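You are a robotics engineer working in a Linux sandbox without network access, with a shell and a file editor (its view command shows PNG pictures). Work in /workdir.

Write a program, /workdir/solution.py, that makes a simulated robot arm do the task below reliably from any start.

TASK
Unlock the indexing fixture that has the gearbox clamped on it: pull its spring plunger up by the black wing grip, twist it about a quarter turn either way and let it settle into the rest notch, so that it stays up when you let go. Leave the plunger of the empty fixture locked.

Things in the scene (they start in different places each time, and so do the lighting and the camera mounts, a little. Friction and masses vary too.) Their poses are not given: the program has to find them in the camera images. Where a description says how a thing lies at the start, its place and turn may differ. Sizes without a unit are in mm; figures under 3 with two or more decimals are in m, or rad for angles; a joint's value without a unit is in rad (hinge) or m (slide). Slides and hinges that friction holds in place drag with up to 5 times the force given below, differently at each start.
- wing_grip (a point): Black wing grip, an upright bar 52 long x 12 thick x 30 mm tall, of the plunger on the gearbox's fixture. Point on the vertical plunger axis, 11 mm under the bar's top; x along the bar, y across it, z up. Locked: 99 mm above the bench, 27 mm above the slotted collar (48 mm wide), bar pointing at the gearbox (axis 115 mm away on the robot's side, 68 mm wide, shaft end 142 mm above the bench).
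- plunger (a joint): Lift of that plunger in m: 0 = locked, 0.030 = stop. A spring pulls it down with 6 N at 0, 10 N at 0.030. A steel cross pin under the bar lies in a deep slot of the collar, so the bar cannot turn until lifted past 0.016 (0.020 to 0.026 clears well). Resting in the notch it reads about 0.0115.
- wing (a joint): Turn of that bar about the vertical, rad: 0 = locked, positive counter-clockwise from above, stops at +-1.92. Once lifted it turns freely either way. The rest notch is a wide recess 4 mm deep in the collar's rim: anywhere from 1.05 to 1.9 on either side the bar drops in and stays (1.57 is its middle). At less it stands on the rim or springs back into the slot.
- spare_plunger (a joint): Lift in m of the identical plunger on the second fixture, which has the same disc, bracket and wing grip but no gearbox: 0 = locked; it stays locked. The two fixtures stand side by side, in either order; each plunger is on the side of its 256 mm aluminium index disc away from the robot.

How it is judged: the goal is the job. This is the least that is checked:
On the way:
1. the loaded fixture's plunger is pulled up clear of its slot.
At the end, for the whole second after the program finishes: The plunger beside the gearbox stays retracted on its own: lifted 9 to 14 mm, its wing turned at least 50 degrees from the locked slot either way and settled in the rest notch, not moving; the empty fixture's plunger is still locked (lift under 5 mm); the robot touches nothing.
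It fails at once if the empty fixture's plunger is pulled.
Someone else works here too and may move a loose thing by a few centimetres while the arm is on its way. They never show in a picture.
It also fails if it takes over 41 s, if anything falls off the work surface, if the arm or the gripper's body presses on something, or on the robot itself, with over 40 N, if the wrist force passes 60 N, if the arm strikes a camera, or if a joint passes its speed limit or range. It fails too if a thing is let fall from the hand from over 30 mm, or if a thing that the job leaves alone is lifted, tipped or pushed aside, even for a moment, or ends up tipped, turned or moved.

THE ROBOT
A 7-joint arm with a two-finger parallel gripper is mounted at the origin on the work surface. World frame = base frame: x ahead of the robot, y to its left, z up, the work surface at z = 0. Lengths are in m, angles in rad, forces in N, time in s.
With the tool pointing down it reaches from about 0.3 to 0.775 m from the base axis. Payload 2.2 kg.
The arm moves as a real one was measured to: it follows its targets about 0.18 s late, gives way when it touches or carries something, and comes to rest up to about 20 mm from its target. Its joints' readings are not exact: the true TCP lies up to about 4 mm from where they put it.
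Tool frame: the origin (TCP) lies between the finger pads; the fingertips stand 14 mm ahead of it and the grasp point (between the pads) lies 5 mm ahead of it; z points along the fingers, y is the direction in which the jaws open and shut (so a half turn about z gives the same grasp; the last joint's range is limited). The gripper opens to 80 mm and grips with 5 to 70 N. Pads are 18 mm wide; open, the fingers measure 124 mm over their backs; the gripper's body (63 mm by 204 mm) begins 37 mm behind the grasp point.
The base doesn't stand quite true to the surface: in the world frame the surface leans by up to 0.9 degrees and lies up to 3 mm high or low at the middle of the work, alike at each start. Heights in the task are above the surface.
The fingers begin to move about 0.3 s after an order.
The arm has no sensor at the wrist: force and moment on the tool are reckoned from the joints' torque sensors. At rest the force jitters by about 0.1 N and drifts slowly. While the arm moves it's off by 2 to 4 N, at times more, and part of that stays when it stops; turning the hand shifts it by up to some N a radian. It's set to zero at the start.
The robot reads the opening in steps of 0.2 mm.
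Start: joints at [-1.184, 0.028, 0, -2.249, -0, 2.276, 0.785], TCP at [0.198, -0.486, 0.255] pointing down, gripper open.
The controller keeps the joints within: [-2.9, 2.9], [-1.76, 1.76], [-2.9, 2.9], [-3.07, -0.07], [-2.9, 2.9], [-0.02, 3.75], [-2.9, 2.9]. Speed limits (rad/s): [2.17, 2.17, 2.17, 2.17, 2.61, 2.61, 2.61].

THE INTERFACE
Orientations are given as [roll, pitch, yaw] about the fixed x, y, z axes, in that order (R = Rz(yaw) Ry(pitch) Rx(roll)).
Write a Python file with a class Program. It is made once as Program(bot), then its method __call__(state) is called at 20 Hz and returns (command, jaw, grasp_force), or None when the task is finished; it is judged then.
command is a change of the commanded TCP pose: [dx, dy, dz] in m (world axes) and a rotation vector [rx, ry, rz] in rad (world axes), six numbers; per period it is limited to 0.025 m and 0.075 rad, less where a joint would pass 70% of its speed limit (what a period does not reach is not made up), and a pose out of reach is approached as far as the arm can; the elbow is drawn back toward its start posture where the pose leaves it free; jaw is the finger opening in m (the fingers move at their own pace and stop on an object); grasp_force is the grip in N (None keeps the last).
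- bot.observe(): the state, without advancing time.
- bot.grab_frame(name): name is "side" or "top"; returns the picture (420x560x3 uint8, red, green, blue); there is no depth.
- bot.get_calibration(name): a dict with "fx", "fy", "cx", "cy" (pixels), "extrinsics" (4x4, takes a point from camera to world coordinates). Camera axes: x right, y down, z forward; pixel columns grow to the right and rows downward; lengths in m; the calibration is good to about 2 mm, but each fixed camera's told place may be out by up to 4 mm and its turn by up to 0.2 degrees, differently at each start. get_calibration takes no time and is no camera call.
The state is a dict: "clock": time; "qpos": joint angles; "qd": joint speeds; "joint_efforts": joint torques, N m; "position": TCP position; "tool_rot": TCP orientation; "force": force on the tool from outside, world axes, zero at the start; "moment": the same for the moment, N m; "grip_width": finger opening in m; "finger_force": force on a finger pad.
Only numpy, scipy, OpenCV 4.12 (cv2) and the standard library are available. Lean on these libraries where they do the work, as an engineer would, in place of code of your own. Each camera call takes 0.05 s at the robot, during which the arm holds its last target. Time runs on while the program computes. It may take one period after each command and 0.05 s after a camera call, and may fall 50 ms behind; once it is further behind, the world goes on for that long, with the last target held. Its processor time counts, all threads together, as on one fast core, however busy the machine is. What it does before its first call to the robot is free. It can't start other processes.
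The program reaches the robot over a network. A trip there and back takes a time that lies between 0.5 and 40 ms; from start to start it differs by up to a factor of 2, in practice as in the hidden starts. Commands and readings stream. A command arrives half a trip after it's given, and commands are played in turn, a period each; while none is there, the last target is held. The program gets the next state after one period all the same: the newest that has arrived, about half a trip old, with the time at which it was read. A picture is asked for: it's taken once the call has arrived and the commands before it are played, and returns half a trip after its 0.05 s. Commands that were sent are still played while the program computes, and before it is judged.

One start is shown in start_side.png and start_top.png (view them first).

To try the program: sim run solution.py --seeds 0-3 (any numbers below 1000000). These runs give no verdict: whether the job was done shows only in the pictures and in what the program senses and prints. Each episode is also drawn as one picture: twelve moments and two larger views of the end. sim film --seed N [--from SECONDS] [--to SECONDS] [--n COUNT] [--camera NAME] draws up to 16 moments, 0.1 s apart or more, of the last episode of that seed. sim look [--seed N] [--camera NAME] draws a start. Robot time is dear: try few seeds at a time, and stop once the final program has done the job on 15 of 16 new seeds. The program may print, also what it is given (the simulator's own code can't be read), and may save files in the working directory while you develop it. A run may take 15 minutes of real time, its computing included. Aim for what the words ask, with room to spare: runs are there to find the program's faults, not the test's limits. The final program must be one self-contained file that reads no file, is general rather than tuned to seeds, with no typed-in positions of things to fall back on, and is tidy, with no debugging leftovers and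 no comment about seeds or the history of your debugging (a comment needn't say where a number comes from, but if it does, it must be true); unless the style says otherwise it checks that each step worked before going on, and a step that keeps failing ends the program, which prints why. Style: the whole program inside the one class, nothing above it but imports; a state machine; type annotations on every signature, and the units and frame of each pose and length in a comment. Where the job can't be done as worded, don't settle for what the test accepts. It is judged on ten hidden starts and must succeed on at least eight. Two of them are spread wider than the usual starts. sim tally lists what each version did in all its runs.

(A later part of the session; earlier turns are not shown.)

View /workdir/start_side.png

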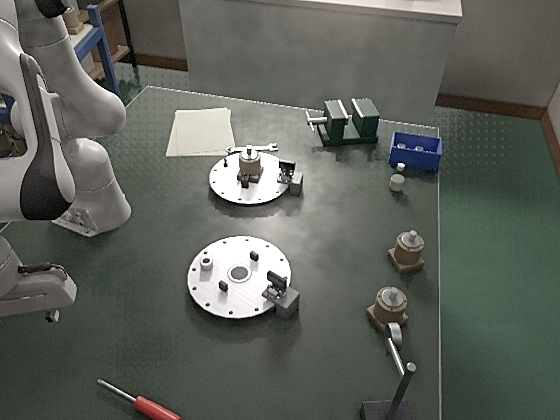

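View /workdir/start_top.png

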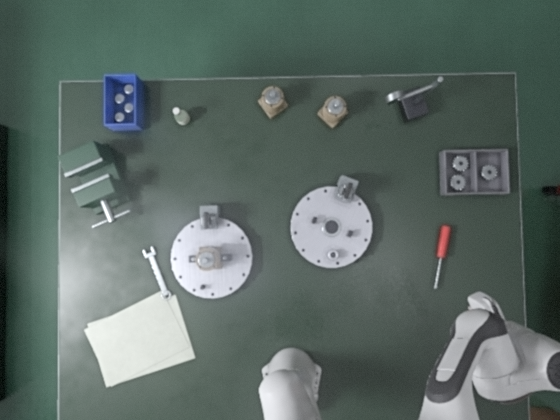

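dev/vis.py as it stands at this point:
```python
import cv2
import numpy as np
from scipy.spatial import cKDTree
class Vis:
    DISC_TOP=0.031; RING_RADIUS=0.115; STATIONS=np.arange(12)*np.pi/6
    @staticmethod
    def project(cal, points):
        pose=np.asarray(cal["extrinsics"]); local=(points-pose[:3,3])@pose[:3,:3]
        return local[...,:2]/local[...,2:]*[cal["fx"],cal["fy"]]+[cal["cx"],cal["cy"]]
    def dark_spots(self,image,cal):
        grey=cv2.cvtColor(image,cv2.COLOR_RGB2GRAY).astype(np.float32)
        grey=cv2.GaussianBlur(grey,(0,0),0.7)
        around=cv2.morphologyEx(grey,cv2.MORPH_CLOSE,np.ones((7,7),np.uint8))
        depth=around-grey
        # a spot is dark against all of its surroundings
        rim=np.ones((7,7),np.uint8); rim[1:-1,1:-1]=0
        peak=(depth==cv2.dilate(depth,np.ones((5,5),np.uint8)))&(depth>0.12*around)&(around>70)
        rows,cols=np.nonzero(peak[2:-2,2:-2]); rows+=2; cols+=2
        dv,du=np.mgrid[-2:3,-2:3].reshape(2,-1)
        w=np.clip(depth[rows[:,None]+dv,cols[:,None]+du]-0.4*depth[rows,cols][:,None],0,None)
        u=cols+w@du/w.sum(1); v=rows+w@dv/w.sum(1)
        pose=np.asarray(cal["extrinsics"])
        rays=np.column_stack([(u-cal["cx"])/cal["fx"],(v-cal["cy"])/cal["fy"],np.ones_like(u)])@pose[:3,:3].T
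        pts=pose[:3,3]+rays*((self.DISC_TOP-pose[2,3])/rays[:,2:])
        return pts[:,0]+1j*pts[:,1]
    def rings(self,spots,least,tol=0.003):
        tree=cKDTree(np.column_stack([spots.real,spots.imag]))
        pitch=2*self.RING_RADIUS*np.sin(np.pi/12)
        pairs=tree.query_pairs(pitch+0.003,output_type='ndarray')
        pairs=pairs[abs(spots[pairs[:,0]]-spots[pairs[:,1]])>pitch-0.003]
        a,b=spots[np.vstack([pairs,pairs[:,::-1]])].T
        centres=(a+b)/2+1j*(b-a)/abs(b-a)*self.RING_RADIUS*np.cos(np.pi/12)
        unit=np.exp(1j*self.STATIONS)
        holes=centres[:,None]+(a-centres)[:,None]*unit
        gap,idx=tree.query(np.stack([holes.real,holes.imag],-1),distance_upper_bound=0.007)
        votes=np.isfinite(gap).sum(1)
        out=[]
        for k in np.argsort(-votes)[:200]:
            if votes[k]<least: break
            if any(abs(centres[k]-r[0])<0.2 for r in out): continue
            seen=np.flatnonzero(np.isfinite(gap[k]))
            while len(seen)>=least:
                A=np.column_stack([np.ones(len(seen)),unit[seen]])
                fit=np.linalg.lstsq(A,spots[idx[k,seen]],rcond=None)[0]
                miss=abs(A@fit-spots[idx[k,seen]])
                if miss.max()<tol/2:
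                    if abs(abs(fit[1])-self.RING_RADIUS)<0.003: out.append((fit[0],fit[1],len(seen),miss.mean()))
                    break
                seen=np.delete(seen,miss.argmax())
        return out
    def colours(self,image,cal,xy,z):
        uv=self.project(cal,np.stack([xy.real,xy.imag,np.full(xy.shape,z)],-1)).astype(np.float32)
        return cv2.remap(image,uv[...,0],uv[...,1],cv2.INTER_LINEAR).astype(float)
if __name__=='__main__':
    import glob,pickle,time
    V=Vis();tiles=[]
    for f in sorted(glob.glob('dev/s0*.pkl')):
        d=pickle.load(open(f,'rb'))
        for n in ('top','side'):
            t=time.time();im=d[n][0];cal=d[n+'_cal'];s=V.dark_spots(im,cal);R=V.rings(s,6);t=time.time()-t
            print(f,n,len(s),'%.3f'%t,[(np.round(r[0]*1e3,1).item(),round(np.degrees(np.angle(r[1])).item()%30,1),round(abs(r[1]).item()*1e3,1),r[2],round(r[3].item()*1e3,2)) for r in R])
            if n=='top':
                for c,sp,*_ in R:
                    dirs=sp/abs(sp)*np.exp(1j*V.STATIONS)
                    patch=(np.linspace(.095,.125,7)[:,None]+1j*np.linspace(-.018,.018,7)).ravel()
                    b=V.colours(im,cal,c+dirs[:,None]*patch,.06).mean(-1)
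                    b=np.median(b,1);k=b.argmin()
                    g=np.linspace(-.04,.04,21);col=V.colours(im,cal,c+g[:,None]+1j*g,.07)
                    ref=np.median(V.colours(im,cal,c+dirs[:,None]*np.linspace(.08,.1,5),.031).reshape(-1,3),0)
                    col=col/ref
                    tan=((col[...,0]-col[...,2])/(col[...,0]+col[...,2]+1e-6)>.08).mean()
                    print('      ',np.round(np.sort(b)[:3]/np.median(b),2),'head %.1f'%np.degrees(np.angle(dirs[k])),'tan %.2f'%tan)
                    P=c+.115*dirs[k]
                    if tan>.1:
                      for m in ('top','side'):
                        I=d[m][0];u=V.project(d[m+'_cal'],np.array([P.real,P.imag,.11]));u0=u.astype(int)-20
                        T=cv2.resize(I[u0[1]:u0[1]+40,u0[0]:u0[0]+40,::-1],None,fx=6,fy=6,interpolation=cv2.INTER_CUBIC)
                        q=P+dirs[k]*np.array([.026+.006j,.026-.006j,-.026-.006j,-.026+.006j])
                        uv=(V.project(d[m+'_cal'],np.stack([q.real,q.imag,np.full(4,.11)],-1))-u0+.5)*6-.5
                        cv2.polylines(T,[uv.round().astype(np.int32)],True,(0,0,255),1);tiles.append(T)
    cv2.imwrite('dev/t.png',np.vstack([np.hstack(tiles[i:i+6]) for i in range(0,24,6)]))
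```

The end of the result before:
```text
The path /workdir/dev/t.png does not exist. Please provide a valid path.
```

```bash
cd /workdir; python3 - <<'E'
s=open('dev/vis.py').read()
s=s.replace("tan=((col[...,0]-col[...,2])/(col[...,0]+col[...,2]+1e-6)>.08).mean()","""tan=np.percentile((col[...,0]-col[...,2])/(col[...,0]+col[...,2]+1e-6),85)
                    g=np.linspace(-.01,.01,5);bore=np.percentile((V.colours(im,cal,c+g[:,None]+1j*g,.031)/ref).mean(-1),80)""").replace("'tan %.2f'%tan","'tan %.3f bore %.2f'%(tan,bore)").replace("if tan>.1","if tan>.035")
open('dev/vis.py','w').write(s)
E
python3 dev/vis.py | grep head
```

View /workdir/dev/t.png

```text
       [0.53 0.76 0.93] head -48.2 tan 0.081 bore 0.79
       [0.54 0.8  0.95] head 9.1 tan 0.000 bore 0.47
       [0.51 0.97 0.98] head -6.5 tan 0.002 bore 0.58
       [0.56 0.78 0.88] head 36.9 tan 0.091 bore 0.95
       [0.49 0.81 0.84] head -24.1 tan 0.099 bore 0.75
       [0.64 0.8  0.91] head -27.0 tan 0.003 bore 0.43
       [0.55 0.77 0.98] head -7.6 tan 0.002 bore 0.46
       [0.6  0.78 0.8 ] head 26.3 tan 0.090 bore 0.91
       [0.57 0.84 0.88] head -35.4 tan -0.000 bore 0.44
       [0.46 0.8  0.82] head -43.1 tan 0.084 bore 0.82
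       [0.51 0.73 0.93] head -51.6 tan 0.001 bore 0.45
       [0.65 0.77 0.82] head -32.1 tan 0.102 bore 0.90
       [0.6  0.88 0.89] head -17.8 tan 0.001 bore 0.52
       [0.61 0.76 0.88] head -14.3 tan 0.067 bore 0.94
       [0.5  0.74 0.98] head 41.8 tan 0.002 bore 0.49
       [0.55 0.79 0.8 ] head -6.0 tan 0.086 bore 0.84
       [0.57 0.85 0.93] head -12.2 tan -0.000 bore 0.41
       [0.51 0.74 0.8 ] head 21.0 tan 0.085 bore 0.77
       [0.59 0.84 0.85] head 13.8 tan 0.076 bore 0.91
       [0.56 0.91 0.97] head 25.0 tan 0.000 bore 0.47
       [0.53 0.78 0.84] head 29.0 tan -0.001 bore 0.53
       [0.53 0.8  0.88] head -26.7 tan 0.073 bore 0.83
       [0.61 0.93 0.93] head -56.2 tan -0.001 bore 0.48
       [0.58 0.79 0.9 ] head -64.5 tan 0.087 bore 0.91
```

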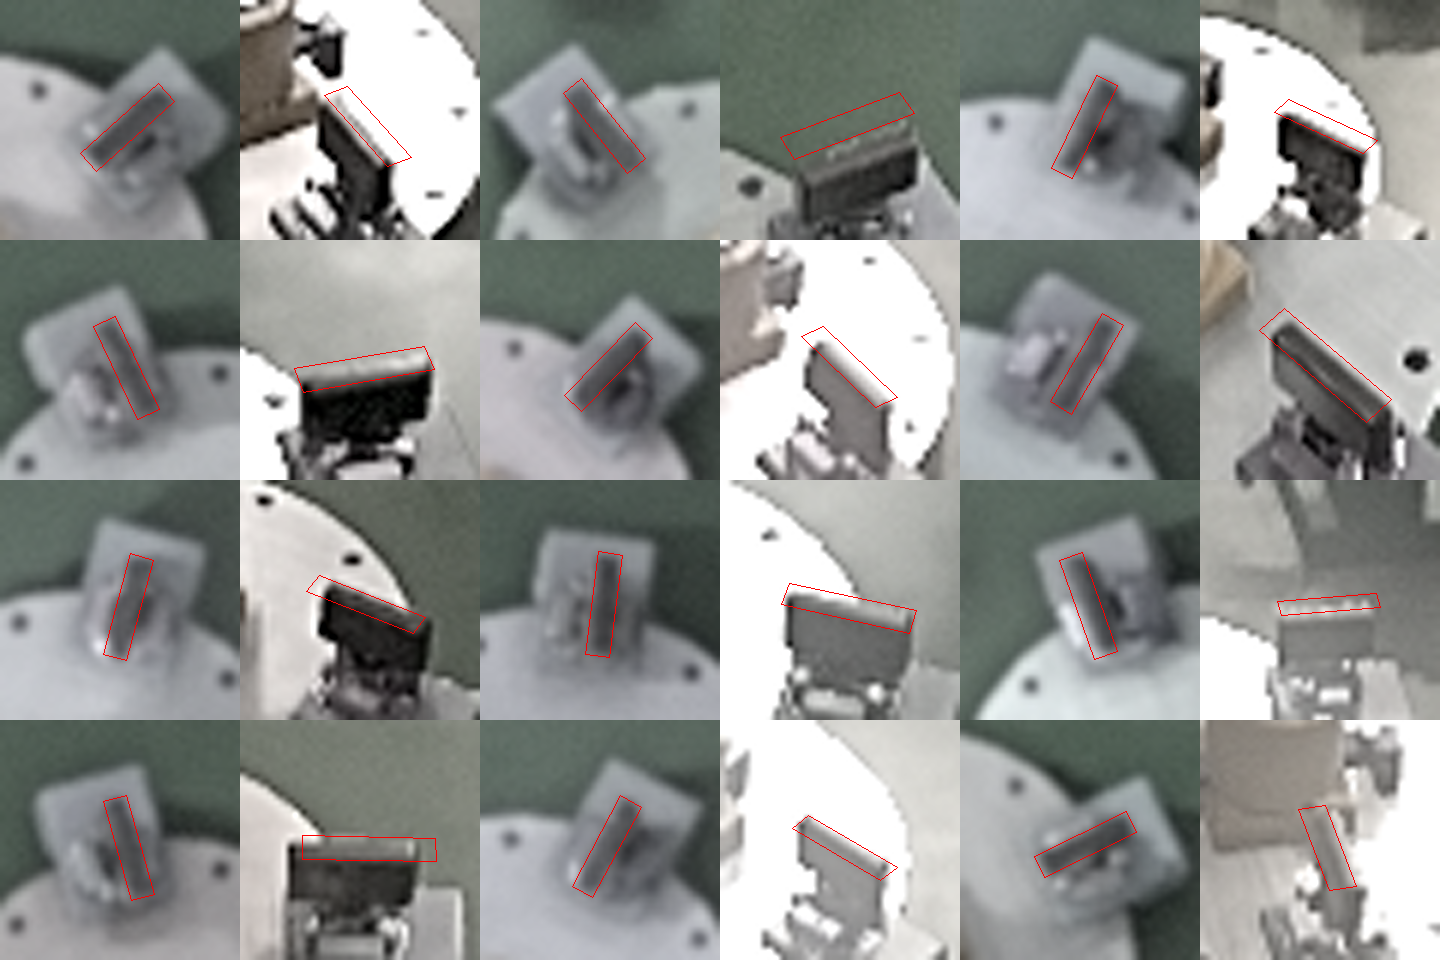

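```bash
cd /workdir; cat > dev/exp1.py <<'E'
import numpy as np, pickle
from scipy.spatial.transform import Rotation as Ro
class Program:
    def __init__(s,bot):
        s.bot=bot;s.g=None;s.log=[];s.pics=[]
    def __call__(s,st):
        s.st=st
        if s.g is None:
            s.p=np.array(st['position']);s.R=Ro.from_euler('xyz',st['tool_rot']);s.g=s.run()
        c=next(s.g,None)
        if c is None:
            pickle.dump((s.log,s.pics),open('/workdir/dev/exp1.p','wb'));return None
        s.log.append(dict(st,cp=s.p.copy(),cR=s.R.as_rotvec()))
        return c,.05,None
    def move(s,p,yaw,T,hold):
        p0=s.p.copy();R0=s.R;rv=(Ro.from_euler('xyz',[np.pi,0,yaw])*R0.inv()).as_rotvec();n=int(T*20);u0=0
        for i in range(1,n+1):
            u=.5-.5*np.cos(np.pi*i/n);d=u-u0;u0=u
            s.p=p0+(p-p0)*u;s.R=Ro.from_rotvec(rv*u)*R0
            yield np.r_[(p-p0)*d,rv*d]
        for i in range(int(hold*20)): yield np.zeros(6)
    def run(s):
        P=np.array([.632,.058,.2]);y=np.radians(-48.2)
        yield from s.move(P,y,3,1.5)
        s.pics.append([s.bot.grab_frame(n) for n in('top','side')])
        for d in ([.01,0,0],[-.01,0,0],[0,.01,0],[0,-.01,0],[0,0,.02],[0,0,-.02]):
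            yield from s.move(s.p+d,y,1,.5)
        yield from s.move(s.p,y+1.57,2,1)
E
sim run dev/exp1.py --seeds 0
cat > dev/plot.py <<'E'
import numpy as np,cv2
def plot(t,panels,fn,marks=()):
    W,H=1500,210;out=[]
    cols=[(0,0,220),(0,150,0),(220,0,0),(0,160,200),(200,0,200),(0,0,0),(160,160,0)]
    for name,Y in panels:
        Y=np.asarray(Y,float).reshape(len(t),-1);im=np.full((H,W,3),255,np.uint8);lo,hi=np.nanmin(Y),np.nanmax(Y)+1e-6
        X=lambda v:(60+(np.asarray(v)-t[0])/(t[-1]-t[0])*(W-70)).astype(int);F=lambda v:(H-15-(np.asarray(v)-lo)/(hi-lo)*(H-35)).astype(int)
        for v in np.linspace(lo,hi,6):cv2.line(im,(60,int(F(v))),(W,int(F(v))),(225,)*3);cv2.putText(im,'%.1f'%v,(2,int(F(v))+4),0,.4,(0,0,0))
        for v in range(int(t[0])+1,int(t[-1])+1):cv2.line(im,(int(X(v)),0),(int(X(v)),H),(225,)*3);cv2.putText(im,str(v),(int(X(v)),H-2),0,.4,(0,0,0))
        for v,l in marks:cv2.line(im,(int(X(v)),0),(int(X(v)),H),(120,)*3);cv2.putText(im,l,(int(X(v))+2,28),0,.4,(90,90,90))
        for k in range(Y.shape[1]):cv2.polylines(im,[np.c_[X(t),F(Y[:,k])].astype(np.int32)],False,cols[k],1,cv2.LINE_AA)
        cv2.putText(im,name,(65,13),0,.5,(0,0,0));out.append(im)
    cv2.imwrite(fn,np.vstack(out))
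E
cd dev; python3 - <<'E'
import pickle,numpy as np,cv2
from plot import plot
from scipy.spatial.transform import Rotation as Ro
L,P=pickle.load(open('exp1.p','rb'));A=lambda k:np.array([l[k] for l in L]);t=A('clock')
e=(Ro.from_euler('xyz',A('tool_rot'))*Ro.from_rotvec(A('cR')).inv()).as_rotvec()
plot(t,[('pos-cmd',np.clip((A('position')-A('cp'))*1e3,-25,25)),('pos,cmd',np.clip(np.c_[A('position')-[.632,.058,.2],A('cp')-[.632,.058,.2]]*1e3,-25,25)),('rot err deg',np.clip(e*57.3,-4,4)),('F',A('force')),('M',A('moment'))],'p.png')
cv2.imwrite('t.png',cv2.resize(np.hstack(P[0])[:,:,::-1],None,fx=1.5,fy=1.5))
E
```

View /workdir/dev/p.png

View /workdir/dev/t.png

```text
seed 0: ran (17.93 s)
  peaks (forces smoothed over 0.04 s; joint_speed as a share of its limit): {'wrist_N': 0.68, 'joint_speed': 0.45}
seed 0 drawn, picture: /workdir/pics/film_15_0.png
1 run
```

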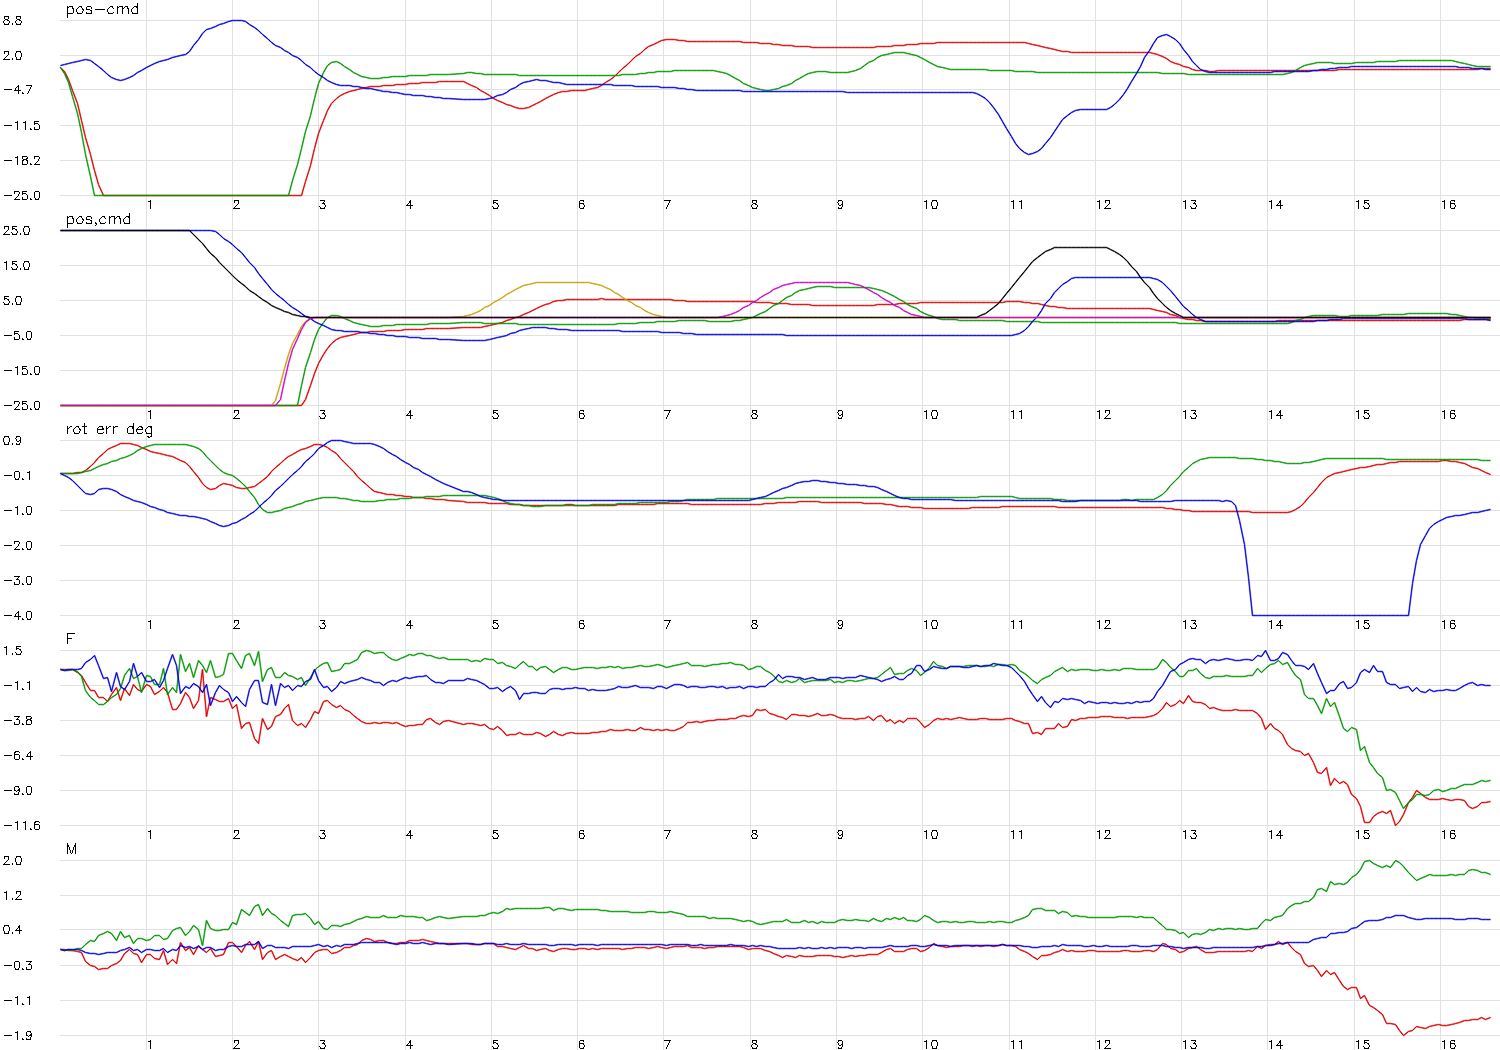

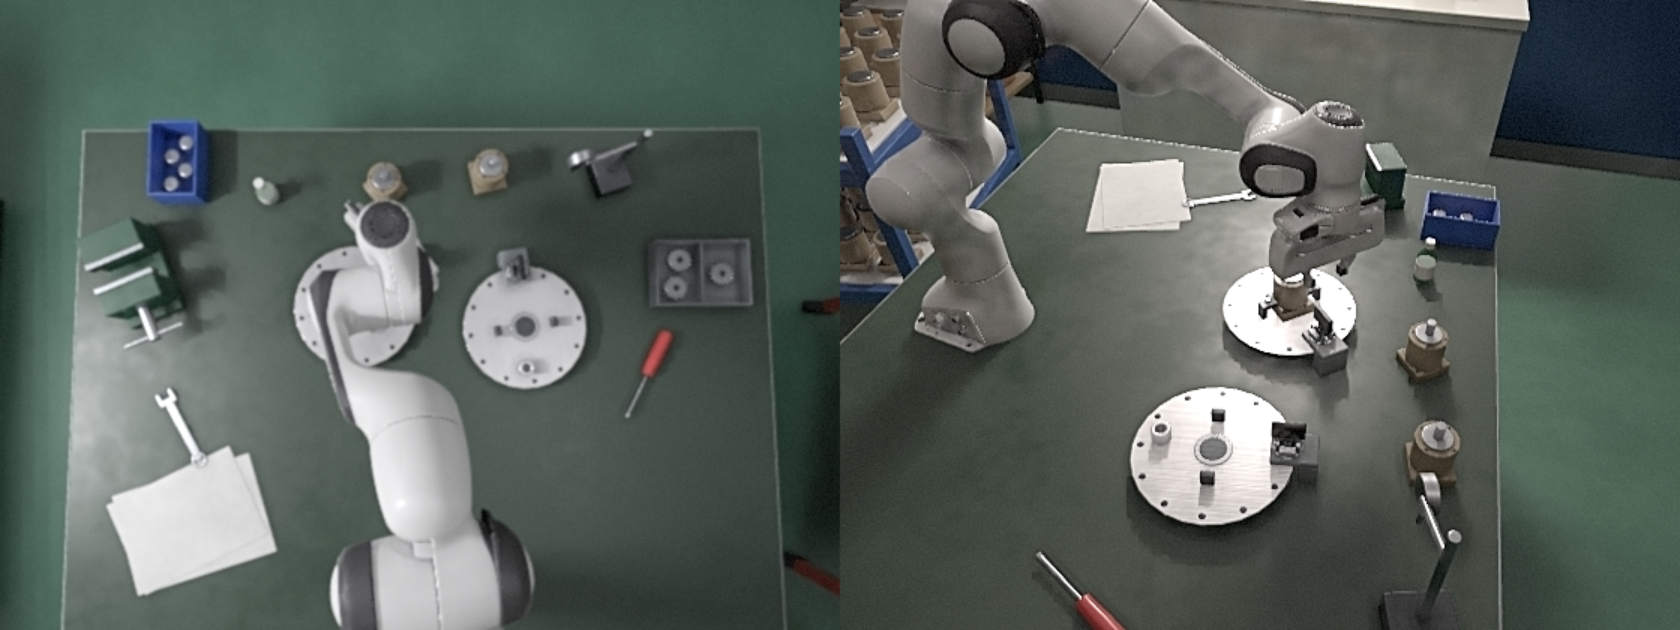

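```bash
cd /workdir; cat > solution.py <<'E'
from collections import deque
from typing import Any, Callable, NamedTuple, Optional

import cv2
import numpy as np
from scipy.spatial import cKDTree
from scipy.spatial.transform import Rotation


class Program:
    """Unlocks the loaded indexing fixture: pull the plunger, twist it, seat it in the rest notch.

    Lengths are in m, angles in rad, forces in N, times in s. Positions and orientations are in
    the world frame unless a comment says otherwise. Points in a horizontal plane are complex
    numbers, world x + iy. Each state is a method that runs once a period and may enter another.
    """

    class Fixture(NamedTuple):
        centre: complex  # axis of the index disc, m, world
        heading: complex  # unit vector from there to the plunger, world

    # The fixture. Heights are above the bench.
    DISC_TOP = 0.031  # m, height of the index holes
    BRACKET_TOP = 0.060  # m
    HOUSING_HEIGHT = 0.070  # m, about the middle of the gearbox housing
    BAR_TOP = 0.110  # m, wing grip when locked
    BAR_THICKNESS = 0.012  # m
    RING_RADIUS = 0.115  # m, from the disc axis to the index holes and to the plunger
    STATIONS = np.exp(2j * np.pi * np.arange(12) / 12)  # unit vectors to the holes, disc frame

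    # Heights of the TCP, m, world z.
    TRAVEL_Z = 0.200  # fingertips well above the gearbox shaft
    GRASP_Z = 0.107  # high on the bar, so that the gripper's body turns above the shaft

    # Lifts, m above the locked position, and turns, rad from it.
    PULL_LIFT = 0.024
    CLEAR_LIFT = 0.020
    NOTCH_LIFTS = (0.008, 0.0145)
    TWIST = np.pi / 2
    NOTCH_TURNS = (1.30, 1.80)

    # The gripper.
    APPROACH_JAW = 0.060  # m
    RELEASE_JAW = 0.044  # m
    GRIP_FORCE = 50.0  # N

    # The arm.
    PERIOD = 0.05  # s
    LAG_PERIODS = 5  # from a command to its showing in the readings
    TRIM_GAIN = 0.10  # share of the tracking error added to the command each period
    BUMP_FORCE = 12.0  # N, upward, that stops a descent
    SEAT_FORCE = 10.0  # N, rise when the notch takes over the spring's load
    OVERLOAD = 35.0  # N, vertical
    ATTEMPTS = 3

    def __init__(self, bot: Any) -> None:
        self.bot = bot
        self.state: Optional[Callable[[], None]] = self.start
        self.ticks = 0  # periods spent in the present state
        self.failures = 0

        # Readings.
        self.reading: dict[str, Any] = {}
        self.position = np.zeros(3)  # TCP, m, world
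        self.rotation = Rotation.identity()  # tool to world
        self.recent_z: deque[float] = deque(maxlen=6)  # TCP heights, m, world
        self.recent_force: deque[float] = deque(maxlen=3)  # N, world z
        self.force_zero = 0.0  # N, world z

        # Poses are [x, y, z, yaw] of the TCP with the tool pointing down; m and rad, world.
        self.home = np.zeros(4)
        self.target = np.zeros(4)
        self.path: deque[np.ndarray] = deque()  # targets still to be sent
        self.sent: deque[np.ndarray] = deque(maxlen=self.LAG_PERIODS)  # the latest targets
        self.trim = np.zeros(6)  # mask of the command axes whose tracking error is corrected
        self.followed: Optional[np.ndarray] = None  # TCP [x, y] the command has yielded to, m, world
        self.jaw = self.APPROACH_JAW  # m

        # The job.
        self.grasp = np.zeros(4)  # pose at the locked wing grip
        self.landmarks: dict[str, np.ndarray] = {}  # index holes as each camera saw them, m, world
        self.locked_z = 0.0  # TCP height when the bar was gripped, m, world
        self.locked_rotation = Rotation.identity()  # tool to world at that moment

    def __call__(self, state: dict[str, Any]) -> Optional[tuple[np.ndarray, float, float]]:
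        self.reading = state
        self.position = np.array(state["position"])
        self.rotation = Rotation.from_euler("xyz", state["tool_rot"])
        self.recent_z.append(self.position[2])
        self.recent_force.append(state["force"][2])
        self.ticks += 1
        if self.state is not None:
            self.state()
        if self.state is None:
            return None
        return self.command(), self.jaw, self.GRIP_FORCE

    # ---------------------------------------------------------------- states

    def start(self) -> None:
        self.home = np.append(self.position, self.reading["tool_rot"][2])
        self.target = self.home.copy()
        self.sent.append(self.target)
        self.enter(self.look)

    def look(self) -> None:
        """Find the loaded fixture while the arm is out of the picture."""
        fixture = self.find_loaded_fixture()
        if fixture is None:
            if self.ticks >= 10:
                self.stop("no fixture with a gearbox is to be seen")
            return
        holes = fixture.centre + self.RING_RADIUS * fixture.heading * self.STATIONS
        self.landmarks = {name: self.spots_near(name, holes, 0.012) for name in ("top", "side")}
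        plunger = holes[0]
        yaw = self.grasp_yaw(plunger, fixture.heading)
        self.grasp = np.array([plunger.real, plunger.imag, self.GRASP_Z, yaw])
        self.jaw = self.APPROACH_JAW
        self.enter(self.travel)

    def travel(self) -> None:
        """Hover over the wing grip, then make sure that the fixture is still where it was seen."""
        if self.ticks == 1:
            self.move(self.at_height(self.grasp, self.TRAVEL_Z), speed=0.28)
        if not self.path:
            self.trim = np.ones(6)
        if self.arrived(0.004):
            in_place = sum(len(self.spots_near(name, holes, 0.0025))
                           for name, holes in self.landmarks.items())
            # A second survey is trusted as it is: the hand and glare can hide every hole.
            if in_place >= 4 or self.failures:
                self.enter(self.descend)
            else:
                self.retry("the index holes are not where they were seen")
        elif self.overdue(7.0):
            self.retry("the arm did not arrive over the wing grip")

    def descend(self) -> None:
        if self.ticks == 1:
            self.zero_force()
            self.move(self.grasp, speed=0.05)
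        if self.force() > self.BUMP_FORCE:
            self.retry("the hand met something on its way down")
        elif self.arrived(0.0015):
            self.enter(self.grip)
        elif self.overdue(5.0):
            if self.arrived(0.004):
                self.enter(self.grip)
            else:
                self.retry("the arm did not settle at the wing grip")

    def grip(self) -> None:
        if self.ticks == 1:
            self.zero_force()
            self.trim = np.zeros(6)
            self.followed = self.position[:2].copy()
            self.jaw = 0.0
        if self.holding() and self.reading["finger_force"] > 0.6 * self.GRIP_FORCE:
            self.locked_z = self.position[2]
            self.locked_rotation = self.rotation
            self.enter(self.pull)
        elif self.overdue(2.5):
            self.retry("the fingers did not close on the bar")

    def pull(self) -> None:
        if self.ticks == 1:
            self.trim = np.array([0, 0, 1, 0, 0, 0])
            self.move(self.at_height(self.target, self.locked_z + self.PULL_LIFT), speed=0.02)
        if not self.holding():
            self.retry("the bar slipped out of the fingers")
        elif abs(self.force()) > self.OVERLOAD or self.overdue(4.5):
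            self.retry("the plunger did not come up")
        elif not self.path and self.lift() > self.PULL_LIFT - 0.002:
            self.enter(self.twist)

    def twist(self) -> None:
        """Turn a quarter turn, the way that takes the last joint toward the middle of its range."""
        if self.ticks == 1:
            turn = np.copysign(self.TWIST, self.reading["qpos"][6])
            self.move(self.target + [0, 0, 0, turn], speed=0.02)
        if not self.holding():
            self.retry("the bar slipped out of the fingers")
        elif not self.path and abs(self.turn() - self.TWIST) < 0.08:
            self.enter(self.lower)
        elif self.overdue(4.0):
            self.retry("the bar did not turn")

    def lower(self) -> None:
        """Let the plunger down until the notch carries the spring's load."""
        if self.ticks == 1:
            self.zero_force()
            self.move(self.at_height(self.target, self.locked_z + 0.008), speed=0.01)
        if self.force() > self.SEAT_FORCE and self.lift() < self.CLEAR_LIFT:
            self.enter(self.release)
        elif self.overdue(5.0):
            self.enter(self.release)

    def release(self) -> None:
        if self.ticks == 1:
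            self.halt()
            self.jaw = self.RELEASE_JAW
        if self.reading["grip_width"] > self.RELEASE_JAW - 0.004:
            self.enter(self.retreat)
        elif self.overdue(2.5):
            self.stop("the fingers did not open")

    def retreat(self) -> None:
        if self.ticks == 1:
            self.move(self.at_height(self.target, self.TRAVEL_Z), speed=0.08)
        if not self.path and self.position[2] > self.TRAVEL_Z - 0.025:
            print("Done: the plunger rests in its notch.")
            self.enter(None)
        elif self.overdue(4.0):
            self.stop("the arm did not get clear of the wing grip")

    def back_off(self) -> None:
        self.stop("todo")

    # ---------------------------------------------------------------- transitions and checks

    def enter(self, state: Optional[Callable[[], None]]) -> None:
        self.state = state
        self.ticks = 0

    def retry(self, reason: str) -> None:
        self.failures += 1
        print(f"Attempt {self.failures} failed: {reason}.")
        self.enter(self.back_off)

    def stop(self, reason: str) -> None:
        print(f"Giving up: {reason}.")
        self.enter(None)

    def overdue(self, seconds: float) -> bool:
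        return self.ticks * self.PERIOD > seconds

    def arrived(self, tolerance: float) -> bool:
        """Whether the move is over, with the TCP within tolerance (m) of its end."""
        return not self.path and np.linalg.norm(self.target[:3] - self.position) < tolerance

    def holding(self) -> bool:
        return abs(self.reading["grip_width"] - self.BAR_THICKNESS) < 0.003

    def lift(self) -> float:
        """Rise of the hand since it gripped the bar, m."""
        return self.position[2] - self.locked_z

    def turn(self) -> float:
        """Size of the hand's turn about the vertical since it gripped the bar, rad."""
        return abs((self.rotation * self.locked_rotation.inv()).as_rotvec()[2])

    def zero_force(self) -> None:
        self.force_zero = float(np.mean(self.recent_force))

    def force(self) -> float:
        """Upward force on the tool since it was last zeroed, N, world z."""
        return float(np.mean(self.recent_force)) - self.force_zero

    # ---------------------------------------------------------------- motion

    @staticmethod
    def at_height(pose: np.ndarray, z: float) -> np.ndarray:
        """The pose [x, y, z, yaw] with its height replaced by z (m, world)."""
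        return np.array([pose[0], pose[1], z, pose[3]])

    def grasp_yaw(self, plunger: complex, heading: complex) -> float:
        """Of the two tool yaws (rad, world) across the bar, the one that eases the last joint."""
        joints = self.reading["qpos"]
        swing = np.angle(plunger) - joints[0]
        centred = self.target[3] + swing + joints[6]  # yaw at which the last joint would read zero
        return float(centred + np.angle((heading * np.exp(-1j * centred)) ** 2) / 2)

    def move(self, goal: np.ndarray, speed: float) -> None:
        """Plan an eased straight move to the pose goal at a mean speed of at most speed (m/s)."""
        step = goal - self.target
        duration = max(np.linalg.norm(step[:3]) / speed, abs(step[3]) / 0.7, 0.3)
        phases = np.linspace(0, np.pi, int(np.ceil(duration / self.PERIOD)) + 1)[1:]
        self.path = deque(self.target + np.outer((1 - np.cos(phases)) / 2, step))

    def halt(self) -> None:
        """Drop the move under way and hold the present command."""
        self.path.clear()
        self.trim = np.zeros(6)
        self.followed = None

    def command(self) -> np.ndarray:
        """This period's change of the commanded pose: [m, m, m, rad, rad, rad], world axes."""
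        previous = self.target
        if self.path:
            self.target = self.path.popleft()
        change = np.insert(self.target - previous, 3, [0, 0])

        # Friction and load keep the arm off its target, so the error is integrated away.
        due = self.sent[0]
        upright = Rotation.from_euler("xyz", [np.pi, 0, due[3]])
        error = np.append(due[:3] - self.position, (upright * self.rotation.inv()).as_rotvec())
        change += self.TRIM_GAIN * self.trim * np.clip(error, -0.015, 0.015)
        self.sent.append(self.target)

        # In the grip the plunger's axis guides the hand, and the command follows it sideways.
        if self.followed is not None:
            drift = 0.2 * (self.position[:2] - self.followed)
            self.followed += drift
            change[:2] += drift
        return change

    # ---------------------------------------------------------------- vision

    def find_loaded_fixture(self) -> Optional[Fixture]:
        """The one fixture with a tan gearbox on it in a new top picture, if there is just one."""
        image, camera = self.bot.grab_frame("top"), self.bot.get_calibration("top")
        spots = self.dark_spots(image, camera)
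        loaded = []
        for centre, phase in self.hole_rings(spots):
            headings = phase * self.STATIONS
            if self.tan_tint(image, camera, centre, headings) > 0.03:
                heading = self.bracket_heading(image, camera, spots, centre, headings)
                loaded.append(self.Fixture(centre, heading))
        return loaded[0] if len(loaded) == 1 else None

    def spots_near(self, name: str, points: np.ndarray, radius: float) -> np.ndarray:
        """The dark spots in a new picture that lie within radius (m) of one of the points."""
        spots = self.dark_spots(self.bot.grab_frame(name), self.bot.get_calibration(name))
        return spots[(abs(spots[:, None] - points) < radius).any(axis=1)]

    def dark_spots(self, image: np.ndarray, camera: dict[str, Any]) -> np.ndarray:
        """Small dark spots on a light ground, as points in the plane of the discs (m, world)."""
        grey = cv2.cvtColor(image, cv2.COLOR_RGB2GRAY).astype(np.float32)
        grey = cv2.GaussianBlur(grey, (0, 0), 0.7)
        ground = cv2.morphologyEx(grey, cv2.MORPH_CLOSE, np.ones((7, 7), np.uint8))
        depth = ground - grey
        peaks = depth == cv2.dilate(depth, np.ones((5, 5), np.uint8))
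        peaks &= (depth > 0.12 * ground) & (ground > 70)
        rows, cols = np.array(np.nonzero(peaks[2:-2, 2:-2])) + 2

        down, right = np.mgrid[-2:3, -2:3].reshape(2, -1)  # pixels about a peak
        windows = depth[rows[:, None] + down, cols[:, None] + right]
        weights = np.maximum(windows - 0.4 * depth[rows, cols][:, None], 0)
        weights /= weights.sum(axis=1, keepdims=True)
        rays = np.column_stack([(cols + weights @ right - camera["cx"]) / camera["fx"],
                                (rows + weights @ down - camera["cy"]) / camera["fy"],
                                np.ones(len(rows))])  # camera frame
        pose = np.asarray(camera["extrinsics"])  # camera to world, m
        rays = rays @ pose[:3, :3].T
        points = pose[:3, 3] + rays * (self.DISC_TOP - pose[2, 3]) / rays[:, 2:]
        return points[:, 0] + 1j * points[:, 1]

    def hole_rings(self, spots: np.ndarray) -> list[tuple[complex, complex]]:
        """Rings of index holes among the spots: centre (m, world) and unit vector to one hole."""
        least = 7  # holes that make a ring
        tree = cKDTree(np.column_stack([spots.real, spots.imag]))

        # Every two spots one pitch apart propose a ring on either side of them.
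        pitch = self.RING_RADIUS * abs(self.STATIONS[1] - 1)  # m
        pairs = tree.query_pairs(pitch + 0.003, output_type="ndarray")
        pairs = pairs[abs(spots[pairs[:, 0]] - spots[pairs[:, 1]]) > pitch - 0.003]
        first, second = spots[np.vstack([pairs, pairs[:, ::-1]])].T
        spokes = (second - first) / (self.STATIONS[1] - 1)
        spokes *= self.RING_RADIUS / abs(spokes)
        centres = first - spokes
        holes = centres[:, None] + spokes[:, None] * self.STATIONS
        gaps, nearest = tree.query(np.stack([holes.real, holes.imag], axis=-1))
        matched = gaps < 0.007
        votes = matched.sum(axis=1)

        rings: list[tuple[complex, complex]] = []
        for k in np.argsort(-votes)[:np.count_nonzero(votes >= least)]:
            if any(abs(centres[k] - centre) < 2 * self.RING_RADIUS for centre, _ in rings):
                continue
            stations, seen = self.STATIONS[matched[k]], spots[nearest[k, matched[k]]]
            while len(seen) >= least:
                model = np.column_stack([np.ones(len(seen)), stations])
                centre, spoke = np.linalg.lstsq(model, seen, rcond=None)[0]
                misses = abs(centre + spoke * stations - seen)  # m
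                if misses.max() < 0.0015:
                    if abs(abs(spoke) - self.RING_RADIUS) < 0.003:
                        rings.append((centre, spoke / abs(spoke)))
                    break
                keep = misses < misses.max()
                stations, seen = stations[keep], seen[keep]
        return rings

    def tan_tint(self, image: np.ndarray, camera: dict[str, Any], centre: complex,
                 headings: np.ndarray) -> float:
        """How much redder than blue the middle of a disc is, taking its aluminium as grey."""
        bare = centre + np.outer(headings, np.linspace(0.08, 0.10, 5))  # m, world
        aluminium = np.median(self.colours(image, camera, bare, self.DISC_TOP), axis=(0, 1))
        offsets = np.linspace(-0.04, 0.04, 21)  # m
        middle = centre + np.add.outer(offsets, 1j * offsets)
        colours = self.colours(image, camera, middle, self.HOUSING_HEIGHT) / aluminium
        red, blue = colours[..., 0], colours[..., 2]
        return float(np.percentile((red - blue) / (red + blue + 1e-6), 85))

    def bracket_heading(self, image: np.ndarray, camera: dict[str, Any], spots: np.ndarray,
                        centre: complex, headings: np.ndarray) -> complex:
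        """The heading of the station that the plunger's bracket darkens and whose hole it hides."""
        patch = np.add.outer(np.linspace(0.095, 0.125, 7),
                             1j * np.linspace(-0.018, 0.018, 7))  # m, radial + i tangential
        colours = self.colours(image, camera, centre + np.outer(headings, patch), self.BRACKET_TOP)
        brightness = np.median(colours.mean(axis=2), axis=1)
        holes = centre + self.RING_RADIUS * headings
        hole_seen = abs(holes[:, None] - spots).min(axis=1) < 0.002
        faces_robot = (headings * np.conj(centre)).real < -0.5 * abs(centre)
        scores = brightness / np.median(brightness) + 0.15 * hole_seen + faces_robot
        return headings[scores.argmin()]

    @staticmethod
    def colours(image: np.ndarray, camera: dict[str, Any], points: np.ndarray,
                z: float) -> np.ndarray:
        """The picture's colours at a 2-D array of points at height z (m, world)."""
        pose = np.asarray(camera["extrinsics"])  # camera to world, m
        world = np.stack([points.real, points.imag, np.full(points.shape, z)], axis=-1)
        local = (world - pose[:3, 3]) @ pose[:3, :3]  # m, camera frame
        pixels = local[..., :2] / local[..., 2:] * [camera["fx"], camera["fy"]]
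        pixels += [camera["cx"], camera["cy"]]
        return cv2.remap(image, pixels.astype(np.float32), None, cv2.INTER_LINEAR).astype(float)
E
cat > dev/logger.txt <<'E'


import pickle as _pk
_Base = Program
class Program(_Base):
    def __init__(s,bot):
        super().__init__(bot); s._log=[]; s._cmd=np.zeros(6); s._pics={}
    def _snap(s,tag):
        s._pics[tag]={n:(s.bot.grab_frame(n),s.bot.get_calibration(n)) for n in ('top','side')}
    def spots_near(s,name,points,radius):
        r=super().spots_near(name,points,radius); print('spots',name,len(r),end='; '); return r
    def __call__(s,st):
        name=s.state.__name__
        if not s._log: s._snap('start')
        r=super().__call__(st)
        if r is not None: s._cmd+=r[0]
        s._log.append(dict(st,name=name,target=s.target.copy(),cmd=s._cmd.copy(),jaw=s.jaw))
        new=s.state.__name__ if s.state else None
        if new!=name and name in('grip','pull','twist','lower','release','descend','travel'):
            print('\n%5.2f %s done: lift %.1f turn %.2f F %.1f w %.1f'%(st['clock'],name,s.lift()*1e3,s.turn(),s.force(),st['grip_width']*1e3),end=' ')
        if r is None:
            s._snap('end')
            k=int(abs(s._pics['start']['top'][1]['extrinsics'][0,3])*1e7);print('\nKEY',k,np.round(s.grasp,3))
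            _pk.dump((s._log,s._pics,s.grasp),open('/workdir/dev/log_%d.p'%k,'wb'))
        return r
E
cat > dev/go.sh <<'E'
#!/bin/bash
cd /workdir; cat ${2:-solution.py} dev/logger.txt > dev/logged.py
sim run dev/logged.py --seeds $1 | tee dev/last.log
python3 - <<'P'
import re,os
for s,k in re.findall(r'seed (\d+): .*?KEY (\d+)',open('dev/last.log').read(),re.S): os.rename(f'dev/log_{k}.p',f'dev/run{s}.p')
P
E
chmod +x dev/go.sh
cat > dev/show.py <<'E'
import pickle,numpy as np,sys
sys.path.insert(0,'/workdir/dev')
from plot import plot
from scipy.spatial.transform import Rotation as Ro
L,P,g=pickle.load(open(f'/workdir/dev/run{sys.argv[1]}.p','rb'));p0=L[0]['position']
i=[k for k,l in enumerate(L) if l['name']=='descend'][0];L=L[i-15:]
A=lambda k:np.array([l[k] for l in L]);t=A('clock')
marks=[(b['clock'],b['name']) for a,b in zip(L,L[1:]) if a['name']!=b['name']]
c=A('cmd')[:,:3]+p0-g[:3];p=A('position')-g[:3]
R=Ro.from_euler('xyz',A('tool_rot'));tilt=R.as_matrix()[:,:2,2]*57.3
plot(t,[('xy pos, cmd',np.c_[p[:,:2],c[:,:2]]*1e3),('z pos,cmd,target',np.clip(np.c_[p[:,2],c[:,2],A('target')[:,2]-g[2]]*1e3,-15,45)),('tilt',tilt),('F',A('force')),('M',A('moment')),('w,ff',np.c_[A('grip_width')*1e3,A('finger_force')])],'/workdir/dev/p.png',marks)
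E
dev/go.sh 0; python3 dev/show.py 0
```

View /workdir/dev/p.png

```text
seed 0: ran (20.49 s)
  peaks (forces smoothed over 0.04 s; joint_speed as a share of its limit): {'wrist_N': 13.04, 'joint_speed': 0.4}
  printed:
    spots top 12; spots side 11; spots top 8; spots side 9; 
     5.80 travel done: lift 198.0 turn 0.00 F -1.5 w 59.9 
    10.12 descend done: lift 105.9 turn 0.00 F 1.4 w 59.9 
    11.03 grip done: lift 0.0 turn 0.00 F -0.2 w 11.8 
    12.93 pull done: lift 22.1 turn 0.00 F -12.5 w 11.8 
    15.28 twist done: lift 27.7 turn 1.50 F -11.8 w 11.8 
    17.23 lower done: lift 11.6 turn 1.54 F 10.2 w 11.8 
    17.93 release done: lift 11.3 turn 1.54 F 11.2 w 41.1 Done: the plunger rests in its notch.
    
    KEY 4546070 [0.632 0.058 0.107 2.301]
seed 0 drawn, picture: /workdir/pics/film_16_0.png
1 run
```

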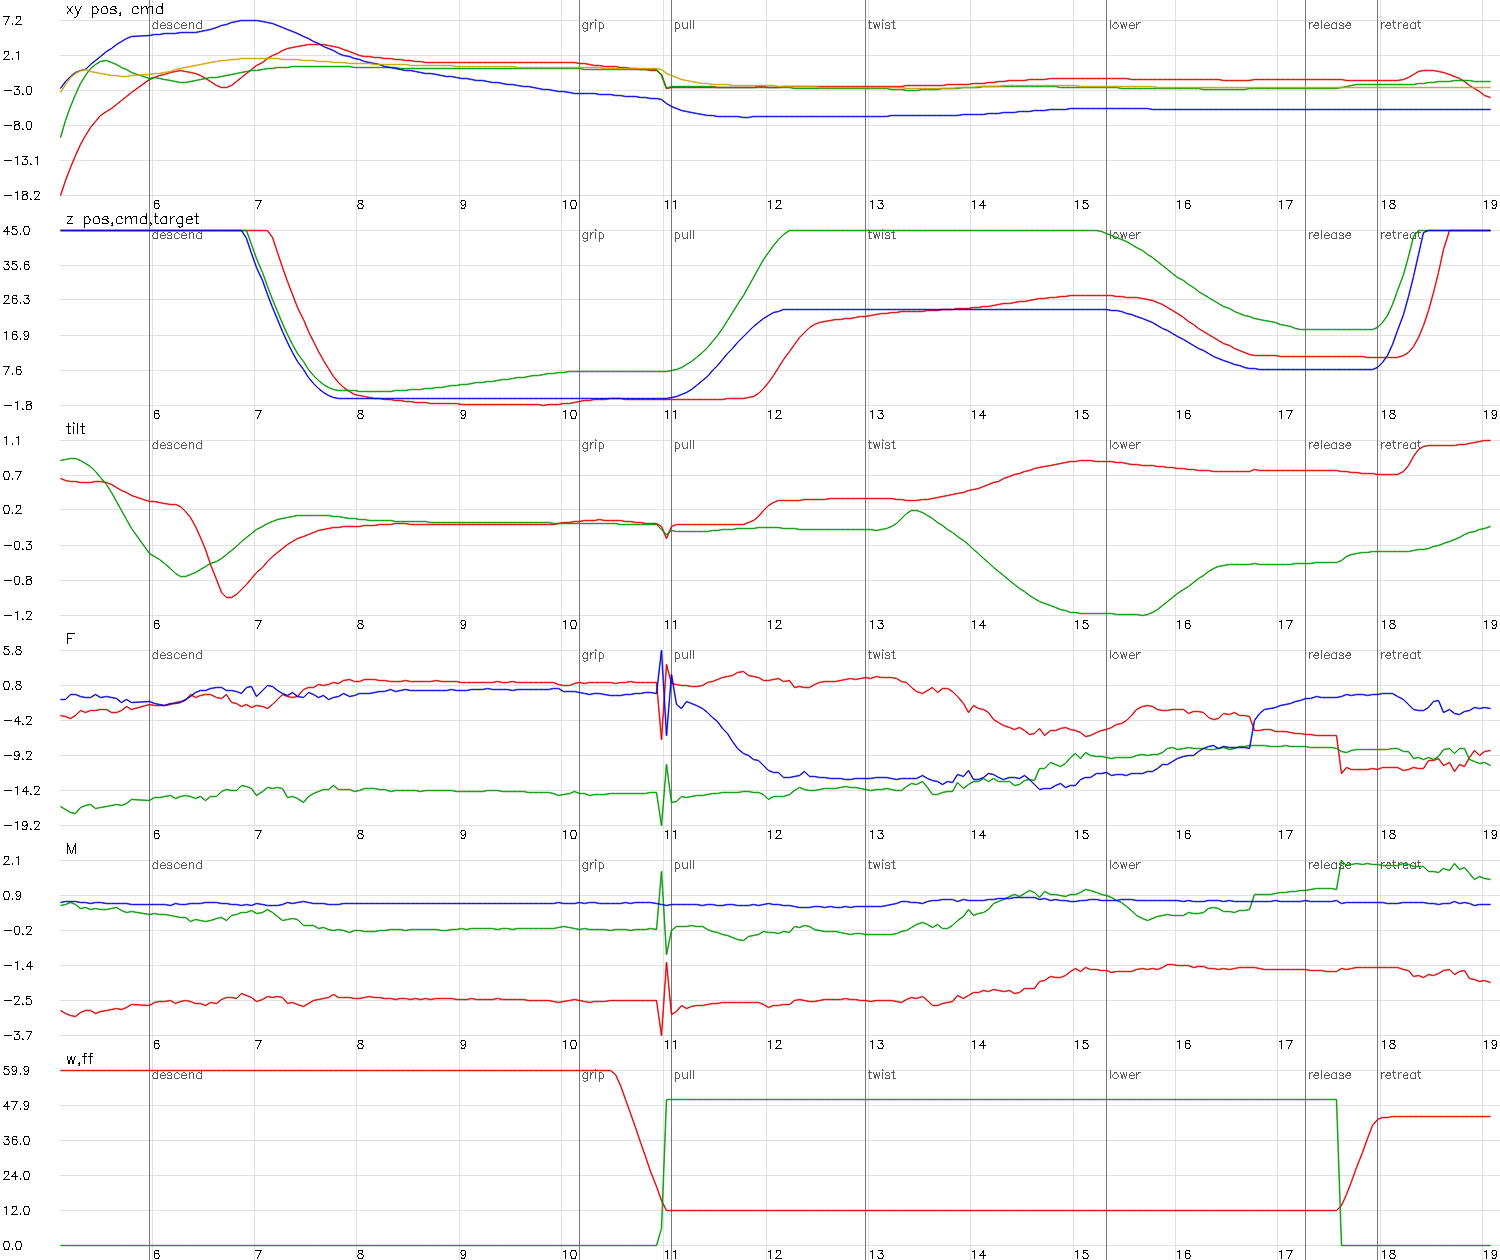

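View /workdir/pics/film_16_0.png

```bash
cd /workdir; sim film --seed 0 --from 10.5 --to 18 --n 6; sim look --seed 100 --camera top
```

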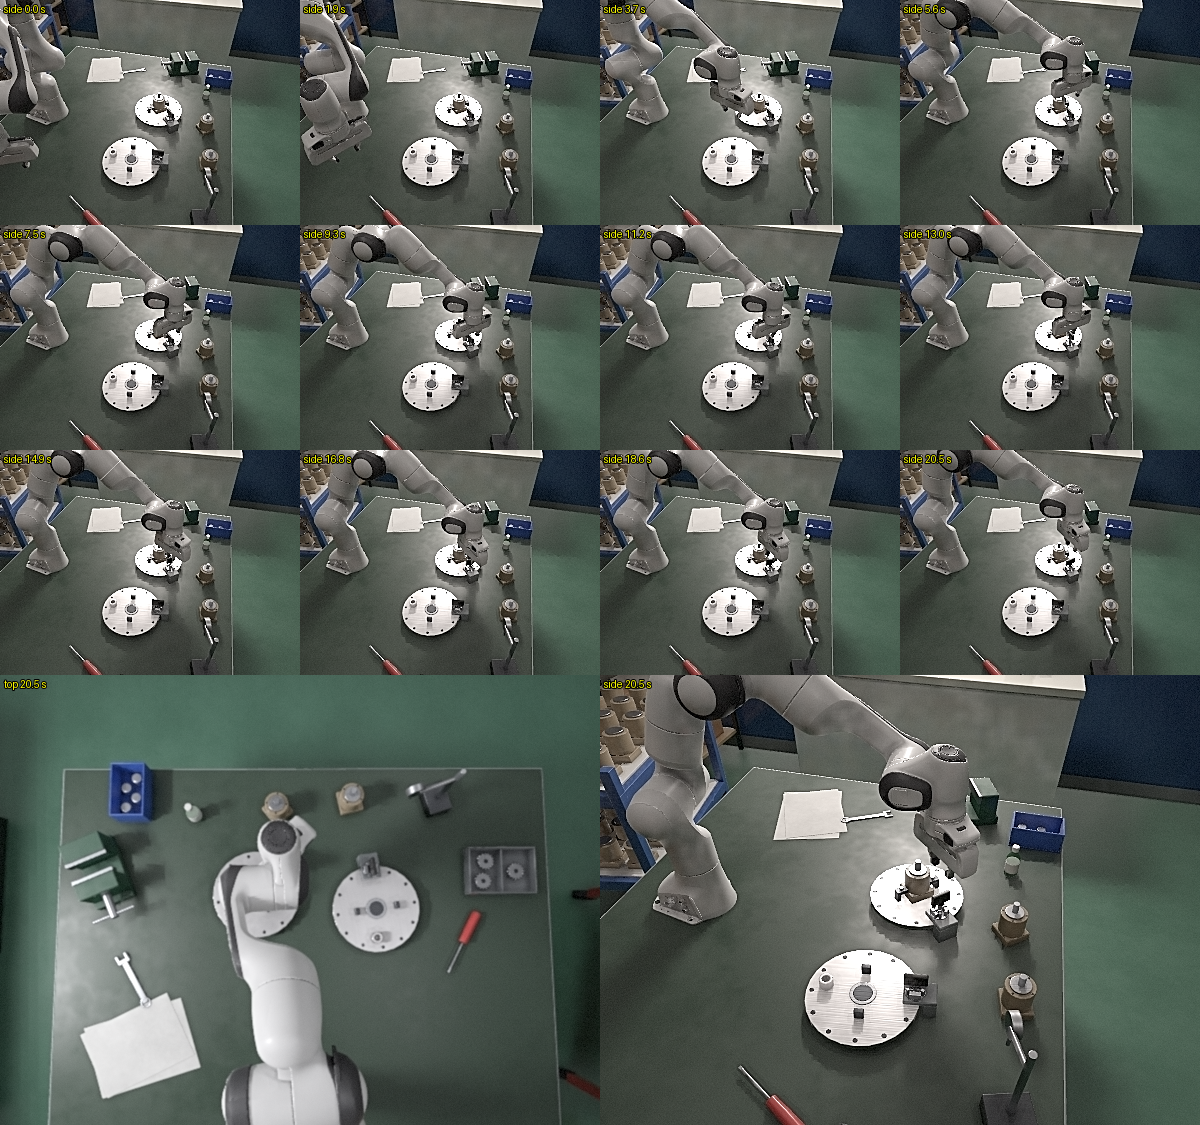

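```text
picture: /workdir/pics/part_0_0.png
picture: /workdir/pics/look_1.png
```

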